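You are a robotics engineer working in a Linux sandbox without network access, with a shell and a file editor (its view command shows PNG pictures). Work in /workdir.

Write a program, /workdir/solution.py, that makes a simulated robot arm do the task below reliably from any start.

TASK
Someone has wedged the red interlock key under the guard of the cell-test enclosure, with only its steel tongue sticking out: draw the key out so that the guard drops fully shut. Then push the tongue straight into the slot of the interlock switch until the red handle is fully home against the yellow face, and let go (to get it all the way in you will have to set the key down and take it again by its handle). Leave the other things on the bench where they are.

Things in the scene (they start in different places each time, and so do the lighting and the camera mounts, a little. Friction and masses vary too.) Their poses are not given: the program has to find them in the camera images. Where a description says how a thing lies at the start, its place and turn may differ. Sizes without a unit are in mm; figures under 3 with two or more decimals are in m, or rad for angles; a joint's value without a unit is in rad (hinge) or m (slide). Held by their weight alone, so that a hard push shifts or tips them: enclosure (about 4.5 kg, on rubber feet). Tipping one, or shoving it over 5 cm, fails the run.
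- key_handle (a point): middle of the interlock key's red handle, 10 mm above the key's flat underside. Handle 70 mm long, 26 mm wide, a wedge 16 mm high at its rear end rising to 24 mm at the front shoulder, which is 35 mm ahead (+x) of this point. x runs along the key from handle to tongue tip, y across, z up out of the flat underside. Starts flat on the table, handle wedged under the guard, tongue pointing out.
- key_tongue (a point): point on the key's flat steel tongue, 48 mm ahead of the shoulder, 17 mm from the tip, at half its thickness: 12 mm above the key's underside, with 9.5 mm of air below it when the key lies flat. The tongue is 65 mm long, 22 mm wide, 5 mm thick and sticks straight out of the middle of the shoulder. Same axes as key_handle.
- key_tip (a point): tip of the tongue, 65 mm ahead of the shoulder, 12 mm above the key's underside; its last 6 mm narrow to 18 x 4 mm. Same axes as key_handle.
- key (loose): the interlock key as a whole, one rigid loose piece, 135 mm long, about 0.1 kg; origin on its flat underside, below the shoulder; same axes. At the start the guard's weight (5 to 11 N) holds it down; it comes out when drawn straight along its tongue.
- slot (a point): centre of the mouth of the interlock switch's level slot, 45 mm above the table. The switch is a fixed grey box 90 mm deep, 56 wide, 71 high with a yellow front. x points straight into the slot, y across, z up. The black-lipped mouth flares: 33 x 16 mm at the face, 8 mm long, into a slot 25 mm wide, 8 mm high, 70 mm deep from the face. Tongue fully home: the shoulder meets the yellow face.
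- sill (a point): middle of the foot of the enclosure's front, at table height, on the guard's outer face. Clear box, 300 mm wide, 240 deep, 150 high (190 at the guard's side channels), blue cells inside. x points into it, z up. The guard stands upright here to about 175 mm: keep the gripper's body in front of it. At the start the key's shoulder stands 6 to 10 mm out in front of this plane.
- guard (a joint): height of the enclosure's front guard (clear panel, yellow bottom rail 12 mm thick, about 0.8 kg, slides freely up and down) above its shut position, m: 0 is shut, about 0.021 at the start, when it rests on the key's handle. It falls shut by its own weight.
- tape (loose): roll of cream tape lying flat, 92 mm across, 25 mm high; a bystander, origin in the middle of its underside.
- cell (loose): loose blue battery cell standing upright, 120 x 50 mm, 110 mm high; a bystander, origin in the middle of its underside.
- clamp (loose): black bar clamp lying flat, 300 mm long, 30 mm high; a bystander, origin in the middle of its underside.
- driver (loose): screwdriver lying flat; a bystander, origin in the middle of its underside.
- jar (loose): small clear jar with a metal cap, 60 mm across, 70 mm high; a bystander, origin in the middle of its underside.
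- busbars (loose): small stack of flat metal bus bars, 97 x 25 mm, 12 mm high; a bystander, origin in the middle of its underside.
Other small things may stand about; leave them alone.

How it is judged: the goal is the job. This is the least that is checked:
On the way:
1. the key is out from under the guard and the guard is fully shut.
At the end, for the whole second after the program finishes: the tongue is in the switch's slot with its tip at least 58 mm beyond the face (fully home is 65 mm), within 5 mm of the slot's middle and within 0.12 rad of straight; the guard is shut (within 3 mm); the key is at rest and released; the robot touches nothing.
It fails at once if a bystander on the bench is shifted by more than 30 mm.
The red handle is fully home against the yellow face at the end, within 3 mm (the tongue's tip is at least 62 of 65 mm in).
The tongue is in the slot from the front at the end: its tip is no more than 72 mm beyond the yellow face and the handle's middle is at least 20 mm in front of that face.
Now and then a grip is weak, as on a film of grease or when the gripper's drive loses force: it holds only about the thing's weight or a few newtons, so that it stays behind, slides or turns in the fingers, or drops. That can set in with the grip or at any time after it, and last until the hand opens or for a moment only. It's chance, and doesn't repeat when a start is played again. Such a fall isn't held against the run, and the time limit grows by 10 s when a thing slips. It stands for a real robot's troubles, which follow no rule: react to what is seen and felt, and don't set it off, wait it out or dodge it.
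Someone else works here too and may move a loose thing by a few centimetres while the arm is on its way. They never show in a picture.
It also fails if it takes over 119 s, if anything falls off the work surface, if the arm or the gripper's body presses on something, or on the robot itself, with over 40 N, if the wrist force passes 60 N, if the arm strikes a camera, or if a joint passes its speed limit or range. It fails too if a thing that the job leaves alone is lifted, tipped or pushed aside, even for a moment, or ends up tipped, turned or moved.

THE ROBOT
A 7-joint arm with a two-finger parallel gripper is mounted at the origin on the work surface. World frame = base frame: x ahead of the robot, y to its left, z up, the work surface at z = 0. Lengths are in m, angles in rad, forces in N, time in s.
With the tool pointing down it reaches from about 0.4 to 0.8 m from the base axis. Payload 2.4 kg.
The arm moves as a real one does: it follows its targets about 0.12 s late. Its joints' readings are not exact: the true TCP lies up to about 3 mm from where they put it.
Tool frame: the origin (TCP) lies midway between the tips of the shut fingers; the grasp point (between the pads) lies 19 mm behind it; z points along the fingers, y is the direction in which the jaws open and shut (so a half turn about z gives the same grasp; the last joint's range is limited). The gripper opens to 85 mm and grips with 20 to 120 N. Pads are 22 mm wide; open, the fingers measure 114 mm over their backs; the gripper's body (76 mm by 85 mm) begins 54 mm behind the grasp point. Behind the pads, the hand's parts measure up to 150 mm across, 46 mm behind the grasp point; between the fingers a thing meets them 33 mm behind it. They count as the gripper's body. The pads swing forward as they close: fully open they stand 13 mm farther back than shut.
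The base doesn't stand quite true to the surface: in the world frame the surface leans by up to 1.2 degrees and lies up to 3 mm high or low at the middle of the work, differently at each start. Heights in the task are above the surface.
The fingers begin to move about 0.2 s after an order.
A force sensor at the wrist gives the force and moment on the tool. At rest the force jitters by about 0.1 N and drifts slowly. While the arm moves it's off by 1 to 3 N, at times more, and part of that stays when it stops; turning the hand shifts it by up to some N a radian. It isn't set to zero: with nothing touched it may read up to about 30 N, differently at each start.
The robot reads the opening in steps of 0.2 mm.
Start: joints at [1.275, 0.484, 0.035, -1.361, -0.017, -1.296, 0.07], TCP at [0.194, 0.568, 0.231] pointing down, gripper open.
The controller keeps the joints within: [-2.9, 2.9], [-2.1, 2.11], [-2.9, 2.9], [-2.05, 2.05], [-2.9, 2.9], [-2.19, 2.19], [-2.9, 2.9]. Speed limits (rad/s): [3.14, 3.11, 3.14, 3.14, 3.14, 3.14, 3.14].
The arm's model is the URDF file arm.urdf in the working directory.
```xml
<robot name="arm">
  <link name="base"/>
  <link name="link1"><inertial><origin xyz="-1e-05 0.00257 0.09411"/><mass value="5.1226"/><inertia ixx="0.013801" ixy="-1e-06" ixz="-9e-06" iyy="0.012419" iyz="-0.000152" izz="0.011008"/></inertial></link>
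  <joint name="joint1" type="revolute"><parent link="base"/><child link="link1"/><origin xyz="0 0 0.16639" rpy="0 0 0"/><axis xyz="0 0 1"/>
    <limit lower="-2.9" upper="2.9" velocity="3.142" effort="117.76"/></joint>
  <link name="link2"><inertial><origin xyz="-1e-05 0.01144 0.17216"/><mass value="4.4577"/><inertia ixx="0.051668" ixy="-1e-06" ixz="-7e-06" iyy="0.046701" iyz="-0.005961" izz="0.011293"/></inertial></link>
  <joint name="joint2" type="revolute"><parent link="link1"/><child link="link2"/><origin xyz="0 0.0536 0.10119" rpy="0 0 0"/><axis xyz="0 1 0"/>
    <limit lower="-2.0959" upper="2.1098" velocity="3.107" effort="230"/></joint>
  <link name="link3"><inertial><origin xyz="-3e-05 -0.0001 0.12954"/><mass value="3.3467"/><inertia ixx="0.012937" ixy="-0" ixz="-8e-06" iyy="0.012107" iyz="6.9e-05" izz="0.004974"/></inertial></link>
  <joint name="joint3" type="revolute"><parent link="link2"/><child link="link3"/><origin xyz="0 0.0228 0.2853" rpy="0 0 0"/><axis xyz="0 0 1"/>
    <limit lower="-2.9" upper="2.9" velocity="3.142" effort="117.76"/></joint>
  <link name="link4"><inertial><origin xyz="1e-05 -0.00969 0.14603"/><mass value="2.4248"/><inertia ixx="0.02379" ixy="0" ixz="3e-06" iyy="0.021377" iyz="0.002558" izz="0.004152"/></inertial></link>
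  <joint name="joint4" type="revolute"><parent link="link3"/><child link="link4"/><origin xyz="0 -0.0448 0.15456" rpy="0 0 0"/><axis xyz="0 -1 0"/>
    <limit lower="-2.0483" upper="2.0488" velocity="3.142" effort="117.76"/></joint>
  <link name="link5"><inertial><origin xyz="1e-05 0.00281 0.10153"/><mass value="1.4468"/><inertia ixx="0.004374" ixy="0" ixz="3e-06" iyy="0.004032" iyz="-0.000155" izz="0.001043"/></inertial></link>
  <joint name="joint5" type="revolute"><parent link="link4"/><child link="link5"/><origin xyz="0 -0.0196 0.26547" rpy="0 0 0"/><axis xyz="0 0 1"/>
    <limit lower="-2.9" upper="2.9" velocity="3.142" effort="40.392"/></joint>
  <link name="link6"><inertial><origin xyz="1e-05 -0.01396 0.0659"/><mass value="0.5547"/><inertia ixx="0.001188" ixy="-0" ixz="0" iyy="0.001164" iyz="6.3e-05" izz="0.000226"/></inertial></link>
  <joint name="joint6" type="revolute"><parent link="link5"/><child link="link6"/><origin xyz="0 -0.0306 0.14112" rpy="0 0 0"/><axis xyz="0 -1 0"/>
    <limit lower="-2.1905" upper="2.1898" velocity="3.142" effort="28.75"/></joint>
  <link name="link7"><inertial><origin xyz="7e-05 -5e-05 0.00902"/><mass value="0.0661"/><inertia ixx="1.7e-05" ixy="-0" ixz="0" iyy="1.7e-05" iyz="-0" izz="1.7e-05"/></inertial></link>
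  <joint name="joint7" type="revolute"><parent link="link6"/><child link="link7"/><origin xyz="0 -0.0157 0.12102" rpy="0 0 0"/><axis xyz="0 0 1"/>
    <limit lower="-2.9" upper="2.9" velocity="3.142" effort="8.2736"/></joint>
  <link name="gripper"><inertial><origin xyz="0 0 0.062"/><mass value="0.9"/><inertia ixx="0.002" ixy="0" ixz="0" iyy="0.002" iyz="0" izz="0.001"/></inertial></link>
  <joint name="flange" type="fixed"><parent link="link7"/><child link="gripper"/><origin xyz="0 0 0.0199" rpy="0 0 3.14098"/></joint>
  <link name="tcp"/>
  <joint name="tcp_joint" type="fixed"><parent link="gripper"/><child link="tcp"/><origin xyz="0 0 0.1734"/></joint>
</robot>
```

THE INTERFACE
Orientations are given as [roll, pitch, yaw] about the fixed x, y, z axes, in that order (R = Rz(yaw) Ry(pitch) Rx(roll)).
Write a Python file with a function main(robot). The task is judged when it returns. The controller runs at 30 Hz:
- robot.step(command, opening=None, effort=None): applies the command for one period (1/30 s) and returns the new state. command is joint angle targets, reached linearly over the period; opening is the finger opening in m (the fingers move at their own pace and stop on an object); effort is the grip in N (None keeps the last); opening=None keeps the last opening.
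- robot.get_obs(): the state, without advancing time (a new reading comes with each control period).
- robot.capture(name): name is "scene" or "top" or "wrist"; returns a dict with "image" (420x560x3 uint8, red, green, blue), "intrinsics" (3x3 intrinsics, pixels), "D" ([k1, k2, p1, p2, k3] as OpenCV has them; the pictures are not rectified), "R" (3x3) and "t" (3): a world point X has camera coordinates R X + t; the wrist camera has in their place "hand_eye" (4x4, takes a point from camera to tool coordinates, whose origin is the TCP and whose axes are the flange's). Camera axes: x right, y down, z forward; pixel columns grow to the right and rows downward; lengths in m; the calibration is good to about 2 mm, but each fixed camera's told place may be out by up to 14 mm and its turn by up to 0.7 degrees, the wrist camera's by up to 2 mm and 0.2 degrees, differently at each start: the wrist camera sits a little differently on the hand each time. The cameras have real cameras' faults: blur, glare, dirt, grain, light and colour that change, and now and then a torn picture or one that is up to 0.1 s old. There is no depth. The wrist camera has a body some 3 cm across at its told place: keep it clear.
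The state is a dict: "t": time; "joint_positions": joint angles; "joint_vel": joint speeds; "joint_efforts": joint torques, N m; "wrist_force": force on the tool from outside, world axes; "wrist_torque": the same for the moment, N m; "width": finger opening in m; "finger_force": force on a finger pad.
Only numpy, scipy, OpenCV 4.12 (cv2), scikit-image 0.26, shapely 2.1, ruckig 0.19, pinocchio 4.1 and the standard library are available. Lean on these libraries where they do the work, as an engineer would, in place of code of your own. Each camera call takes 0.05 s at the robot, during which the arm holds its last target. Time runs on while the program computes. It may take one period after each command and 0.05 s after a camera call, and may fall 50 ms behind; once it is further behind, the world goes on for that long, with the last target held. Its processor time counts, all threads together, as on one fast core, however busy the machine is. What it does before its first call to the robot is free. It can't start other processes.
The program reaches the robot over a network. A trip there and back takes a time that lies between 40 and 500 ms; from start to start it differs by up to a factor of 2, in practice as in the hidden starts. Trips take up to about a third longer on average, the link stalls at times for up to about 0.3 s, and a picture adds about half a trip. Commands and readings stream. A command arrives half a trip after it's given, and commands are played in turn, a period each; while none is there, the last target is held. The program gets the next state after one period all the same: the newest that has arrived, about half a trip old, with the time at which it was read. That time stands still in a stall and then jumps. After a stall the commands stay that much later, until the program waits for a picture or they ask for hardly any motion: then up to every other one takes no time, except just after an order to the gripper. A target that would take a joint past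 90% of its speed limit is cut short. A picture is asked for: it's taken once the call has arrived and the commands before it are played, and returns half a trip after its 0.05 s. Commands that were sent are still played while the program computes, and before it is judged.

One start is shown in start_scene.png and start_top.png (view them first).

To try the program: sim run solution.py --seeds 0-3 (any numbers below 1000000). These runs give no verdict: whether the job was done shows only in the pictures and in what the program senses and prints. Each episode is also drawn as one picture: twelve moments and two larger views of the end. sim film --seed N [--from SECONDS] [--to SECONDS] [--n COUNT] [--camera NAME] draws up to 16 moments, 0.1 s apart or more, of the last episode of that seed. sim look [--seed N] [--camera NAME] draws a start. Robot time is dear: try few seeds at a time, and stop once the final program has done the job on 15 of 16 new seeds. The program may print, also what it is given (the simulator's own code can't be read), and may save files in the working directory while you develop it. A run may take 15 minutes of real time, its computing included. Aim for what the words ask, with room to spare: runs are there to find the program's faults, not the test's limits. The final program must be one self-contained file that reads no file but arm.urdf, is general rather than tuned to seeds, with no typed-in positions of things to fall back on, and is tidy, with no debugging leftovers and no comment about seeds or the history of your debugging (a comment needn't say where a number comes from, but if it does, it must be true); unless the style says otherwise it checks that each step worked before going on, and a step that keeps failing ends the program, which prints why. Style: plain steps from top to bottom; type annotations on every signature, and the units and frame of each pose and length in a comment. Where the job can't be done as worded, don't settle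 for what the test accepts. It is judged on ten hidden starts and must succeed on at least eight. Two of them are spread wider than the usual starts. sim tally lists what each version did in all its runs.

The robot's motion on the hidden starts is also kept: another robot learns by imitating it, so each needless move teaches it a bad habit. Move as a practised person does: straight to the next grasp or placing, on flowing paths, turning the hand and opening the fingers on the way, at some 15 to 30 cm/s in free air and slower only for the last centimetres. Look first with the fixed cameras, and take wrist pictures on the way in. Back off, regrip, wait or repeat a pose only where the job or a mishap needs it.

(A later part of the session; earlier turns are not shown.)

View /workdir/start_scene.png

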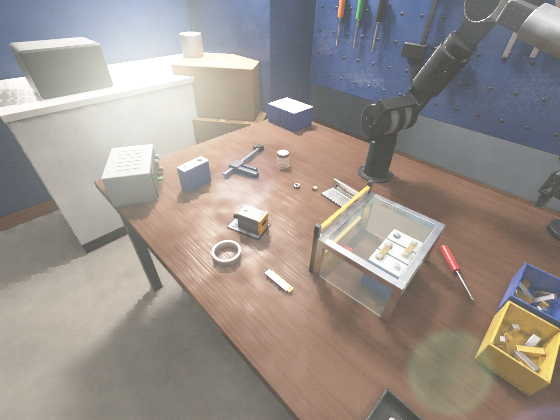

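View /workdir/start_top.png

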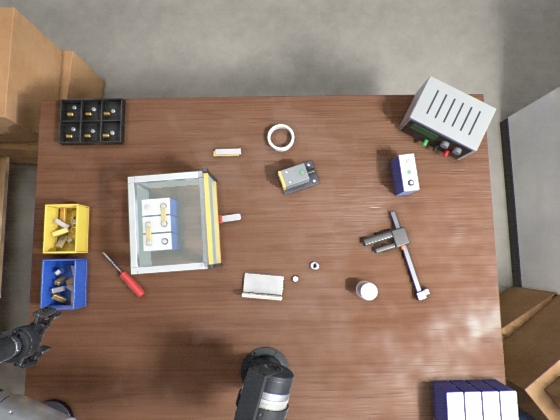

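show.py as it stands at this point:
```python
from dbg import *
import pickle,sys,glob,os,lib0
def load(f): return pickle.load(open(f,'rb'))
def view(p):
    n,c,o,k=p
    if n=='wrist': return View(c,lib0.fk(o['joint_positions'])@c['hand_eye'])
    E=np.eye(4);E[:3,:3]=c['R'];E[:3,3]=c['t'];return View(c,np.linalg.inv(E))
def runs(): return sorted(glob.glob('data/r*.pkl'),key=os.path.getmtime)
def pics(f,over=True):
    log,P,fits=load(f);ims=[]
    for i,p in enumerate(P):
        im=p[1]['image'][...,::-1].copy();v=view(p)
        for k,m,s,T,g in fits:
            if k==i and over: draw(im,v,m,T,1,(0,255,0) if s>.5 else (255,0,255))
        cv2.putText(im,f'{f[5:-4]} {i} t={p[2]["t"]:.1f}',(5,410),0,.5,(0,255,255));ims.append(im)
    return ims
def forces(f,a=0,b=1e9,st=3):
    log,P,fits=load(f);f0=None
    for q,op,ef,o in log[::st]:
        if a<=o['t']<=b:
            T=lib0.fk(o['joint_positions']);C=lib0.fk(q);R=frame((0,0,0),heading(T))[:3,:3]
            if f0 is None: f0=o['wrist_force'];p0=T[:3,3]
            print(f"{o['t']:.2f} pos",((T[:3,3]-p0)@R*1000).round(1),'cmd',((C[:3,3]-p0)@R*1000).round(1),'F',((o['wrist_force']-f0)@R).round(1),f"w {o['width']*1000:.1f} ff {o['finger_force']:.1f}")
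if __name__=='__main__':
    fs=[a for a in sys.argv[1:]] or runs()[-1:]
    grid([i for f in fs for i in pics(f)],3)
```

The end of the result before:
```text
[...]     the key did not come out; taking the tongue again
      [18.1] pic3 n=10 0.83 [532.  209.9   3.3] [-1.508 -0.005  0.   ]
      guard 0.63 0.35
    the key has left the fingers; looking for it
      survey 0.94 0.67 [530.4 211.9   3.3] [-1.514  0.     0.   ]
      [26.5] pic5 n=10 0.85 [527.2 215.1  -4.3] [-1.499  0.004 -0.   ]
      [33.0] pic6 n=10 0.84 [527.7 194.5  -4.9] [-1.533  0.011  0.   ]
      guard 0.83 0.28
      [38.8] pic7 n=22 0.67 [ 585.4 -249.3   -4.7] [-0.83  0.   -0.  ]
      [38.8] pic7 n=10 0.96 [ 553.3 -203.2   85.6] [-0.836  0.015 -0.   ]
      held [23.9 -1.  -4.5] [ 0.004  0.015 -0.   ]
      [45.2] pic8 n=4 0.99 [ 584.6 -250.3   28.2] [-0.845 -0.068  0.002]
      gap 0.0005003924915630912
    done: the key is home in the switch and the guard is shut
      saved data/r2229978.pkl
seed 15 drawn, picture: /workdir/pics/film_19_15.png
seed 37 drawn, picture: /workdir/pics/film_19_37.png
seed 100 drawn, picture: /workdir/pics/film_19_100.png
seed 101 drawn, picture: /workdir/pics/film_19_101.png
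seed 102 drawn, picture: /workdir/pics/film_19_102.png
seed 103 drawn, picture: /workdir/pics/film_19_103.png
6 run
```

```bash
cd /workdir; python -c "
from show import *
forces('data/r2228041.pkl',12.8,16,3);print();forces('data/r2228048.pkl',12,15,3);print();forces('data/r2229978.pkl',7,11,3);print();forces('data/r2229978.pkl',14,23,4)
grid(pics('data/r2229978.pkl')[1:7],3)"
```

View /workdir/m.png

```text
12.88 pos [0. 0. 0.] cmd [ -0.   -0.  -14.4] F [0. 0. 0.] w 55.9 ff 0.0
12.97 pos [ 0.   0.  -6.3] cmd [ -0.   -0.  -14.4] F [ 0.1 -0.1  0. ] w 55.9 ff 0.0
13.04 pos [ 0.1 -0.1 -9.9] cmd [ -0.   -0.  -14.4] F [-0.2 -0.3  0.3] w 55.9 ff 0.0
13.14 pos [  0.2  -0.2 -13.2] cmd [ -0.   -0.  -14.4] F [-0.1 -0.2  0.1] w 55.9 ff 0.0
13.28 pos [  0.1   0.  -14.2] cmd [ -0.   -0.  -14.4] F [ 0.1 -0.   0.3] w 55.9 ff 0.0
13.34 pos [  0.1   0.1 -14.2] cmd [ -0.   -0.  -14.4] F [ 0.3 -0.1  0.3] w 55.9 ff 0.0
13.43 pos [  0.    0.2 -14.2] cmd [ -0.   -0.  -14.4] F [ 0.2 -0.1  0.1] w 50.1 ff 0.0
13.56 pos [  0.    0.1 -14.2] cmd [ -0.   -0.  -14.4] F [ 0.2 -0.1  0. ] w 31.6 ff 0.0
13.66 pos [ -0.    0.3 -14.2] cmd [ -0.   -0.  -14.4] F [ 0.5 -1.2 12.1] w 25.2 ff 30.9
13.77 pos [ -0.    0.3 -14.1] cmd [ -0.   -0.  -14.4] F [ 0.3 -1.1 10.5] w 25.2 ff 30.7
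13.88 pos [ -0.    0.2 -14.3] cmd [  0.1  -0.  -12.7] F [ 0.2 -0.3 -0.4] w 25.7 ff 10.2
13.97 pos [ -0.    0.2 -14.2] cmd [ 0.5 -0.  -5.3] F [ 0.4 -0.3 -0.3] w 25.9 ff 4.3
14.05 pos [ -0.    0.2 -14.3] cmd [ 1.5 -0.   9.6] F [ 0.3 -0.3 -0.3] w 25.9 ff 4.2
14.15 pos [ -0.    0.2 -14.2] cmd [ 2.7 -0.  28.8] F [ 0.3 -0.3 -0.2] w 25.9 ff 4.2
14.27 pos [ -0.    0.2 -14.2] cmd [ 4.2  0.1 47.2] F [ 0.3 -0.3 -0.2] w 25.9 ff 4.2
14.37 pos [  0.    0.  -14.2] cmd [ 6.7  0.8 60. ] F [-0.   0.2 -0.5] w 25.9 ff 4.2
14.47 pos [  0.6  -1.6 -10.9] cmd [10.5  2.3 65.7] F [ 0.2 -0.1 -0.9] w 25.9 ff 3.9
14.57 pos [ 0.9 -1.8 -0.6] cmd [15.   4.1 67.1] F [ 0.3 -0.8  0.6] w 25.9 ff 2.4
14.68 pos [ 1.3 -1.2  8.5] cmd [18.1  5.4 67.6] F [-0.1 -0.2 -0.4] w 18.0 ff 0.0
14.77 pos [ 2.4 -1.3 23.2] cmd [18.1  5.4 67.6] F [ 0.8  0.1 -0.7] w 3.3 ff 0.0
14.87 pos [ 3.6 -0.3 42.2] cmd [18.1  5.2 67.6] F [ 0.3 -0.1  0.8] w 0.0 ff 0.0
14.96 pos [ 5.3  0.7 56.1] cmd [18.3  4.5 67.6] F [0.1 0.9 0.7] w 0.0 ff 0.0
15.06 pos [ 8.5  1.1 64.5] cmd [18.6  3.1 67.6] F [-0.2  0.6  1. ] w 0.0 ff 0.0
15.17 pos [13.4  0.4 67.5] cmd [18.8  0.9 67.6] F [-0.8 -0.3  0.5] w 0.0 ff 0.0
15.27 pos [17.5 -0.8 68.3] cmd [18.8 -0.8 67.6] F [-0.1 -0.3  0.2] w 0.0 ff 0.0
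15.37 pos [18.6 -1.3 68.6] cmd [18.8 -1.3 67.6] F [-0.2  0.2  0.3] w 0.5 ff 0.0
15.48 pos [18.7 -1.4 68.6] cmd [18.8 -1.4 67.6] F [-0.1  0.   0.5] w 17.0 ff 0.0
15.58 pos [18.7 -1.3 68.6] cmd [18.8 -1.5 67.6] F [-0.   0.   0.5] w 32.1 ff 0.0
15.61 pos [18.7 -1.3 68.5] cmd [18.8 -1.5 68.6] F [-0.2  0.   0.4] w 34.7 ff 0.0
15.71 pos [18.7 -1.4 68.1] cmd [18.8 -1.5 75.7] F [-0.1  0.3  0.2] w 35.4 ff 0.0
15.87 pos [18.7 -1.5 67.8] cmd [18.8 -1.5 93.3] F [-0.2  0.   0.2] w 35.4 ff 0.0
15.94 pos [18.8 -1.5 67.7] cmd [ 18.8  -1.4 119. ] F [0.  0.1 0.2] w 35.4 ff 0.0
16.00 pos [18.9 -1.5 67.7] cmd [ 18.7  -1.4 146.7] F [ 0.  -0.1  0.3] w 35.4 ff 0.0

12.01 pos [0. 0. 0.] cmd [  0.    0.1 -14.9] F [0. 0. 0.] w 55.9 ff 0.0
12.12 pos [ 0.   0.  -6.9] cmd [  0.    0.1 -14.9] F [0.3 0.2 0.2] w 55.9 ff 0.0
12.22 pos [  0.   -0.2 -11.8] cmd [  0.    0.1 -14.9] F [0.3 0.2 0.2] w 55.9 ff 0.0
12.28 pos [  0.   -0.2 -13.8] cmd [  0.    0.1 -14.9] F [0.3 0.1 0.1] w 55.9 ff 0.0
12.38 pos [  0.   -0.1 -14.7] cmd [  0.    0.1 -14.9] F [0.4 0.2 0.2] w 55.9 ff 0.0
12.51 pos [ -0.    0.2 -14.7] cmd [  0.    0.1 -14.9] F [0.3 0.2 0.4] w 55.9 ff 0.0
12.59 pos [ -0.    0.2 -14.7] cmd [  0.    0.1 -14.9] F [0.3 0.1 0.2] w 50.1 ff 0.0
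12.69 pos [ -0.1   0.2 -14.7] cmd [  0.    0.1 -14.9] F [0.3 0.2 0.3] w 35.2 ff 0.0
12.81 pos [ -0.2   0.3 -14.6] cmd [  0.    0.1 -14.9] F [-0.2  0.1  6.4] w 25.2 ff 31.1
12.87 pos [ -0.1   0.3 -14.6] cmd [  0.    0.1 -14.9] F [-0.4 -0.1  7.7] w 25.2 ff 31.3
12.97 pos [ -0.1   0.3 -14.7] cmd [  0.1   0.1 -14.1] F [0.3 0.7 2.7] w 25.2 ff 30.8
13.07 pos [ -0.1   0.3 -14.7] cmd [ 0.4  0.1 -9.1] F [ 0.4  0.1 -0. ] w 25.9 ff 4.9
13.17 pos [ -0.1   0.2 -14.8] cmd [1.2 0.1 3.5] F [0.2 0.3 0.2] w 25.9 ff 2.5
13.27 pos [ -0.1   0.2 -14.8] cmd [ 2.3  0.1 21.8] F [0.2 0.3 0.2] w 25.9 ff 2.4
13.39 pos [ -0.1   0.2 -14.8] cmd [ 4.4  0.2 41. ] F [0.3 0.3 0.2] w 25.9 ff 2.4
13.50 pos [  0.   -0.2 -14.5] cmd [11.4  0.8 56.2] F [ 0.1  0.5 -0.5] w 25.9 ff 2.4
13.58 pos [  0.5  -1.6 -11.1] cmd [27.   2.4 64.3] F [ 0.2  0.8 -1.1] w 25.9 ff 2.1
13.60 pos [ 0.6 -1.8 -9.8] cmd [49.2  4.8 66.8] F [ 0.2  0.8 -1.4] w 25.9 ff 2.0
13.70 pos [ 1.4 -2.3  3.4] cmd [73.3  7.3 67.8] F [ 0.5  0.  -0.2] w 25.6 ff 0.0
13.88 pos [ 3.7 -0.2 37.5] cmd [81.4  7.6 68.2] F [-0.1  1.1  0. ] w 0.3 ff 0.0
13.96 pos [ 8.   0.4 51.6] cmd [81.6  5.5 68.2] F [-0.1  0.8  1.4] w 0.0 ff 0.0
14.05 pos [18.6  0.4 61.9] cmd [81.8  0.5 68.2] F [-0.5  0.6 -0.1] w 0.0 ff 0.0
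14.15 pos [37.6 -1.9 67.7] cmd [81.4 -7.8 68.2] F [ 0.2  0.  -0.2] w 0.0 ff 0.0
14.31 pos [ 71.2 -17.8  69.5] cmd [ 79.  -21.3  68.2] F [ 2.2 -0.5  0.4] w 0.0 ff 0.0
14.33 pos [ 74.1 -19.6  69.6] cmd [ 78.7 -22.3  68.2] F [ 2.2 -0.8 -0.2] w 0.0 ff 0.0
14.43 pos [ 78.1 -22.9  69.6] cmd [ 78.1 -24.2  68.2] F [ 1.1 -0.   0.1] w 1.3 ff 0.0
14.62 pos [ 77.9 -24.2  69.3] cmd [ 77.9 -24.9  68.5] F [ 0.6 -0.1  0.2] w 28.2 ff 0.0
14.72 pos [ 77.8 -24.4  69.2] cmd [ 77.9 -25.   72.9] F [ 0.4 -0.1  0.3] w 34.1 ff 0.0
14.81 pos [ 77.8 -24.5  69.1] cmd [ 77.9 -25.   86.9] F [ 0.3 -0.   0.2] w 34.1 ff 0.0
14.91 pos [ 77.8 -24.6  68.9] cmd [ 77.9 -24.9 110.5] F [ 0.3 -0.2  0.3] w 34.1 ff 0.0

7.07 pos [0. 0. 0.] cmd [-0.1  0.1 -2.8] F [0. 0. 0.] w 55.9 ff 0.0
7.16 pos [ 0.  -0.  -2.2] cmd [-0.1  0.1 -2.8] F [-0.   0.1  0.4] w 55.9 ff 0.0
7.26 pos [-0.   0.2 -2.6] cmd [-0.1  0.1 -2.8] F [0.1 0.1 0.3] w 55.9 ff 0.0
7.36 pos [-0.   0.2 -2.6] cmd [-0.1  0.1 -2.8] F [0.1 0.1 0.2] w 55.9 ff 0.0
7.46 pos [-0.1  0.3 -2.6] cmd [-0.1  0.1 -2.8] F [0.  0.1 0.2] w 42.8 ff 0.0
7.56 pos [-0.1  0.3 -2.6] cmd [-0.1  0.1 -2.8] F [0.1 0.2 0.3] w 27.7 ff 0.0
7.70 pos [ 0.   0.7 -2.5] cmd [-0.1  0.1 -2.8] F [0.1 1.2 1.6] w 20.4 ff 41.0
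7.78 pos [ 0.   0.7 -2.6] cmd [ 0.1  0.1 -2.8] F [0.5 3.2 0.7] w 20.4 ff 41.0
7.83 pos [ 0.   0.7 -2.5] cmd [ 1.9  0.1 -2.7] F [0.3 2.7 0.9] w 20.4 ff 41.0
7.92 pos [-0.   0.7 -2.5] cmd [ 7.9  0.1 -2.6] F [-0.1  2.7  0. ] w 21.0 ff 25.8
8.08 pos [-0.   0.7 -2.6] cmd [18.1  0.1 -2.4] F [-0.   2.6 -0.2] w 21.0 ff 23.5
8.18 pos [-0.   0.7 -2.6] cmd [29.9  0.1 -2.2] F [ 0.   2.7 -0. ] w 21.0 ff 23.5
8.25 pos [ 0.1  0.7 -2.6] cmd [41.9  0.1 -2. ] F [0.1 3.  0.7] w 21.0 ff 23.5
8.35 pos [ 0.   0.7 -2.7] cmd [53.9  0.1 -1.7] F [0.1 2.9 0.9] w 21.0 ff 23.5
8.45 pos [ 0.1  0.7 -2.7] cmd [65.8  0.1 -1.5] F [-1.4  3.   0.8] w 21.0 ff 23.5
8.48 pos [ 0.1  0.6 -2.7] cmd [75.9  0.1 -1.3] F [-2.4  3.4  1.2] w 21.0 ff 23.5
8.58 pos [ 3.3 -0.  -3.3] cmd [81.9  0.1 -1.2] F [-1.4  3.7  0.9] w 21.0 ff 22.7
8.76 pos [12.6 -1.2 -3.7] cmd [83.8  0.  -1.2] F [-1.8  1.2 -0.2] w 21.0 ff 16.4
8.86 pos [23.1 -1.4 -3.3] cmd [83.9  0.1 -1.2] F [-0.8 -0.2 -0. ] w 17.4 ff 20.0
8.91 pos [29.2 -1.3 -3. ] cmd [83.9  0.1 -1.2] F [-0.6  0.5  0. ] w 11.2 ff 0.0
9.01 pos [41.5 -0.8 -2.4] cmd [83.9  0.2 -1.2] F [ 0.3 -0.   1.1] w 0.2 ff 0.0
9.11 pos [53.6 -0.3 -1.9] cmd [83.9  0.2 -1.2] F [-0.4  0.3  0.1] w 0.0 ff 0.0
9.27 pos [71.4  0.  -1.5] cmd [83.9  0.3 -1.2] F [ 0. -0. -0.] w 0.0 ff 0.0
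9.34 pos [77.8  0.1 -1.3] cmd [83.9  0.3 -1.2] F [-0.  -0.5 -0.1] w 0.0 ff 0.0
9.37 pos [79.5  0.1 -1.3] cmd [83.9  0.3 -1.2] F [ 0.1 -0.2 -0.3] w 0.0 ff 0.0
9.47 pos [83.2  0.2 -1.2] cmd [83.9  0.3 -1.2] F [ 0.2 -0.2 -0.2] w 0.0 ff 0.0
9.60 pos [84.   0.1 -1.2] cmd [83.9  0.2 -1.2] F [-0.5 -0.3 -0.3] w 0.0 ff 0.0
9.70 pos [84.   0.1 -1.2] cmd [83.9  0.1 -1.2] F [-0.4 -0.2 -0.2] w 7.2 ff 0.0
9.88 pos [84.   0.1 -1.2] cmd [83.9  0.1 -1.2] F [-0.2 -0.4 -0.1] w 32.9 ff 0.0
9.97 pos [84.   0.1 -1.2] cmd [83.9  0.1 -0.6] F [-0.3 -0.4 -0.2] w 34.1 ff 0.0
10.01 pos [84.   0.1 -1.2] cmd [83.9  0.1  3.5] F [-0.2 -0.3 -0.2] w 34.1 ff 0.0
10.07 pos [84.   0.1 -1.2] cmd [83.2  0.1 13.3] F [-0.3 -0.3 -0.2] w 34.1 ff 0.0
10.18 pos [84.1  0.1 -1.2] cmd [77.1  0.1 26.3] F [-0.2 -0.3 -0. ] w 34.1 ff 0.0
10.38 pos [84.1  0.1 -1.2] cmd [61.6  0.1 37.9] F [-0.4 -0.4 -0.1] w 34.1 ff 0.0
10.49 pos [84.1  0.1 -1.2] cmd [41.6  0.1 46.1] F [-0.2 -0.3 -0.2] w 34.1 ff 0.0
10.59 pos [84.1  0.3 -0.8] cmd [27.9  0.1 50.7] F [-0.3 -0.4 -0.3] w 34.1 ff 0.0
10.68 pos [84.1  0.2  0.5] cmd [23.3  0.1 52.2] F [-0.2 -0.2 -0.6] w 34.1 ff 0.0
10.78 pos [84.3 -1.4  5.8] cmd [22.9  0.1 52.3] F [-0.1 -1.3 -0.8] w 34.1 ff 0.0
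10.88 pos [82.5 -0.9 17.1] cmd [22.9  0.2 52.3] F [ 0.6  0.1 -0.1] w 34.1 ff 0.0
10.90 pos [81.6 -0.7 19.3] cmd [22.9  0.2 52.3] F [ 1.3 -0.1  0. ] w 34.1 ff 0.0

14.01 pos [0. 0. 0.] cmd [ 0.  -0.2 -0.1] F [0. 0. 0.] w 32.7 ff 0.0
14.15 pos [0.1 0.1 0. ] cmd [ 0.  -0.2 -0.1] F [-0.5 -0.2  1. ] w 18.9 ff 39.0
14.28 pos [0. 0. 0.] cmd [ 0.2 -0.2 -0.1] F [-0.1 -0.2  1. ] w 18.9 ff 39.0
14.42 pos [ 0.1 -0.  -0. ] cmd [ 3.5 -0.2 -0.1] F [-0.4  0.3  1.3] w 18.9 ff 39.0
14.53 pos [ 0.  0. -0.] cmd [14.5 -0.2  0.2] F [-0.3  0.2  1.5] w 18.9 ff 39.0
14.66 pos [ 0.1 -0.  -0. ] cmd [30.  -0.2  0.6] F [-0.3  0.2  1.5] w 18.9 ff 39.0
14.81 pos [ 0. -0. -0.] cmd [46.  -0.2  0.9] F [-0.4  0.3  1.4] w 18.9 ff 39.0
14.90 pos [ 0. -0. -0.] cmd [59.8 -0.1  1.2] F [-0.4  0.4  1.4] w 18.9 ff 39.0
15.03 pos [ 0.6 -0.3 -0.6] cmd [66.5 -0.3  1.4] F [-5.   0.9  0.4] w 18.9 ff 39.0
15.22 pos [10.9 -0.7 -0.5] cmd [67.4 -0.4  1.4] F [-5.7 -0.3  2.2] w 18.9 ff 39.1
15.35 pos [25.7 -0.6  0.1] cmd [67.4 -0.3  1.4] F [-5.7  0.   2.9] w 18.9 ff 39.1
15.43 pos [35.8 -0.7  0.3] cmd [67.4 -0.3  1.4] F [-4.7 -0.4  1.6] w 18.9 ff 39.0
15.57 pos [51.9 -1.   0.4] cmd [67.4 -0.2  1.4] F [-4.6 -0.7 -0.9] w 18.9 ff 39.1
15.75 pos [66.  -0.5  1. ] cmd [67.4 -0.   1.4] F [ 0.6  0.6 -0.5] w 18.9 ff 39.4
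15.88 pos [68.2 -0.3  1.2] cmd [67.4 -0.1  1.4] F [-0.2  0.2 -0.7] w 18.9 ff 39.4
16.01 pos [68.2 -0.2  1.3] cmd [67.4 -0.1  1.4] F [-0.1  0.3 -0.7] w 19.4 ff 28.6
16.12 pos [68.2 -0.1  1.3] cmd [67.4 -0.1  1.6] F [-0.3  0.2 -0.2] w 33.7 ff 0.0
16.24 pos [68.2 -0.   1.4] cmd [67.4 -0.1  6.1] F [-0.2  0.3 -0.2] w 34.1 ff 0.0
16.32 pos [68.1 -0.1  1.4] cmd [65.5 -0.1 20.1] F [-0.1  0.2 -0.2] w 34.1 ff 0.0
16.46 pos [68.1 -0.   1.4] cmd [51.3 -0.1 37. ] F [-0.2  0.2 -0.2] w 34.1 ff 0.0
16.58 pos [68.1 -0.   1.4] cmd [25.1 -0.1 48.7] F [-0.1  0.1 -0.1] w 34.1 ff 0.0
16.77 pos [67.7 -0.   1.8] cmd [ 9.  -0.2 54.1] F [ 0.1  0.3 -0.2] w 34.1 ff 0.0
16.91 pos [67.8 -0.6  4.1] cmd [ 6.4 -0.2 54.9] F [-0.1 -0.3 -0.8] w 34.1 ff 0.0
16.93 pos [68.  -1.1  5.1] cmd [ 6.4 -0.2 54.9] F [ 0.1 -0.3 -1. ] w 34.1 ff 0.0
18.10 pos [ 6.3 -0.2 55. ] cmd [ 6.4 -0.2 54.9] F [-0.3  0.2  0.1] w 55.9 ff 0.0
18.15 pos [ 6.2 -0.2 55. ] cmd [ 4.3 -0.4 53.3] F [-0.4  0.2  0. ] w 55.9 ff 0.0
18.40 pos [ 6.5 -0.1 55. ] cmd [-4.6 -1.4 46.4] F [-0.2  0.3 -0. ] w 55.9 ff 0.0
18.55 pos [ 6.3 -0.2 55. ] cmd [-14.1  -2.5  35.8] F [-0.2  0.4  0.3] w 55.9 ff 0.0
18.68 pos [ 6.3 -0.2 54.9] cmd [-16.9  -2.8  26. ] F [-0.2  0.2  0.2] w 55.9 ff 0.0
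18.76 pos [ 6.3 -0.2 54.9] cmd [-17.   -2.8  16.6] F [-0.3  0.3  0.2] w 55.9 ff 0.0
18.89 pos [ 6.3 -0.3 54.6] cmd [-17.   -2.8   8.2] F [-0.2  0.3  0.4] w 55.9 ff 0.0
18.95 pos [ 6.3 -0.3 54.5] cmd [-17.   -2.8   3.6] F [-0.3  0.1  0.3] w 55.9 ff 0.0
19.08 pos [ 4.4 -0.3 52.9] cmd [-17.   -2.8   2.7] F [ 0.1 -0.   0.6] w 55.9 ff 0.0
19.32 pos [-12.2  -2.2  37.6] cmd [-17.   -2.7   2.7] F [-1.6 -0.1  0.2] w 55.9 ff 0.0
19.37 pos [-14.8  -2.6  33.6] cmd [-17.   -2.7   2.7] F [-1.1  0.2 -0.5] w 55.9 ff 0.0
19.50 pos [-17.8  -1.8  24.4] cmd [-17.   -2.7   2.7] F [-0.5 -0.2  0.4] w 55.9 ff 0.0
19.68 pos [-17.6  -2.4  12.4] cmd [-17.   -2.7   2.7] F [-0.7  0.1  0.1] w 55.9 ff 0.0
19.84 pos [-17.3  -2.9   4.4] cmd [-17.   -2.7   2.7] F [-0.4  0.1  0.3] w 55.9 ff 0.0
19.98 pos [-17.4  -2.8   2.9] cmd [-17.   -2.7   2.7] F [-0.4  0.1  0.1] w 55.9 ff 0.0
20.15 pos [-17.4  -2.7   2.8] cmd [-17.   -2.7   2.7] F [-0.4  0.1 -0. ] w 50.1 ff 0.0
20.26 pos [-17.5  -2.7   2.8] cmd [-17.   -2.7   2.7] F [-0.3  0.1  0. ] w 34.1 ff 0.0
20.39 pos [-17.5  -2.4   3. ] cmd [-17.   -2.7   2.7] F [-0.6 -0.1  8.6] w 25.1 ff 31.6
20.47 pos [-17.5  -2.4   3. ] cmd [-17.   -2.7   3.4] F [-0.4 -0.3  9.5] w 25.1 ff 31.7
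20.56 pos [-17.5  -2.5   2.9] cmd [-16.4  -2.7  11.8] F [-0.2  0.4  1. ] w 25.1 ff 31.0
20.82 pos [-17.5  -2.6   2.8] cmd [-15.1  -2.7  32.9] F [-0.6  0.6  0.6] w 25.9 ff 6.2
20.91 pos [-17.5  -2.6   2.8] cmd [-12.5  -2.7  58.5] F [-0.6  0.7  0.5] w 25.9 ff 6.2
20.96 pos [-17.5  -2.6   2.8] cmd [ 0.3 -3.3 76.9] F [-0.6  0.6  0.6] w 25.9 ff 6.2
21.09 pos [-17.4  -2.6   2.8] cmd [30.1 -4.6 82.6] F [-0.9  0.3  0.5] w 25.9 ff 6.1
21.34 pos [-15.2  -5.2  13.1] cmd [67.  -6.3 83. ] F [-0.2  0.1 -1.6] w 25.9 ff 3.4
21.48 pos [-14.5  -3.6  36.4] cmd [85.7 -7.1 83.1] F [ 0.6 -0.2  0.5] w 7.8 ff 0.0
21.57 pos [-13.9  -2.7  50.2] cmd [85.7 -7.3 83.1] F [-0.3  0.6 -0.4] w 0.0 ff 0.0
21.67 pos [-10.1  -3.2  63.5] cmd [85.6 -7.8 83.1] F [-1.2 -0.7  0.1] w 0.0 ff 0.0
21.80 pos [ 5.8 -1.7 80. ] cmd [ 85.4 -10.3  83.1] F [-1.8  0.8  0.5] w 0.0 ff 0.0
21.93 pos [35.3 -6.5 84.4] cmd [ 84.8 -14.2  83.1] F [-0.7 -0.  -0.2] w 0.0 ff 0.0
22.15 pos [ 77.9 -17.2  84.6] cmd [ 83.8 -19.2  83.1] F [ 0.5 -0.2  0.2] w 0.0 ff 0.0
22.28 pos [ 84.3 -19.5  84.3] cmd [ 83.6 -20.1  83.1] F [-0.2 -0.4  0.1] w 2.5 ff 0.0
22.42 pos [ 84.2 -19.8  84.1] cmd [ 83.5 -20.4  83.1] F [-0.4 -0.5  0.1] w 22.0 ff 0.0
22.52 pos [ 84.2 -20.   83.9] cmd [ 83.5 -20.4  84.1] F [-0.4 -0.2  0.1] w 33.7 ff 0.0
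22.65 pos [ 83.9 -20.2  83.8] cmd [ 83.5 -20.4  95.9] F [-0.4 -0.3  0.1] w 34.1 ff 0.0
22.82 pos [ 83.7 -20.3  83.6] cmd [ 83.5 -20.4 125.4] F [-0.4 -0.2 -0. ] w 34.1 ff 0.0
22.96 pos [ 83.7 -20.4  83.3] cmd [ 83.7 -20.3 162.2] F [-0.3 -0.3  0.1] w 34.1 ff 0.0
```

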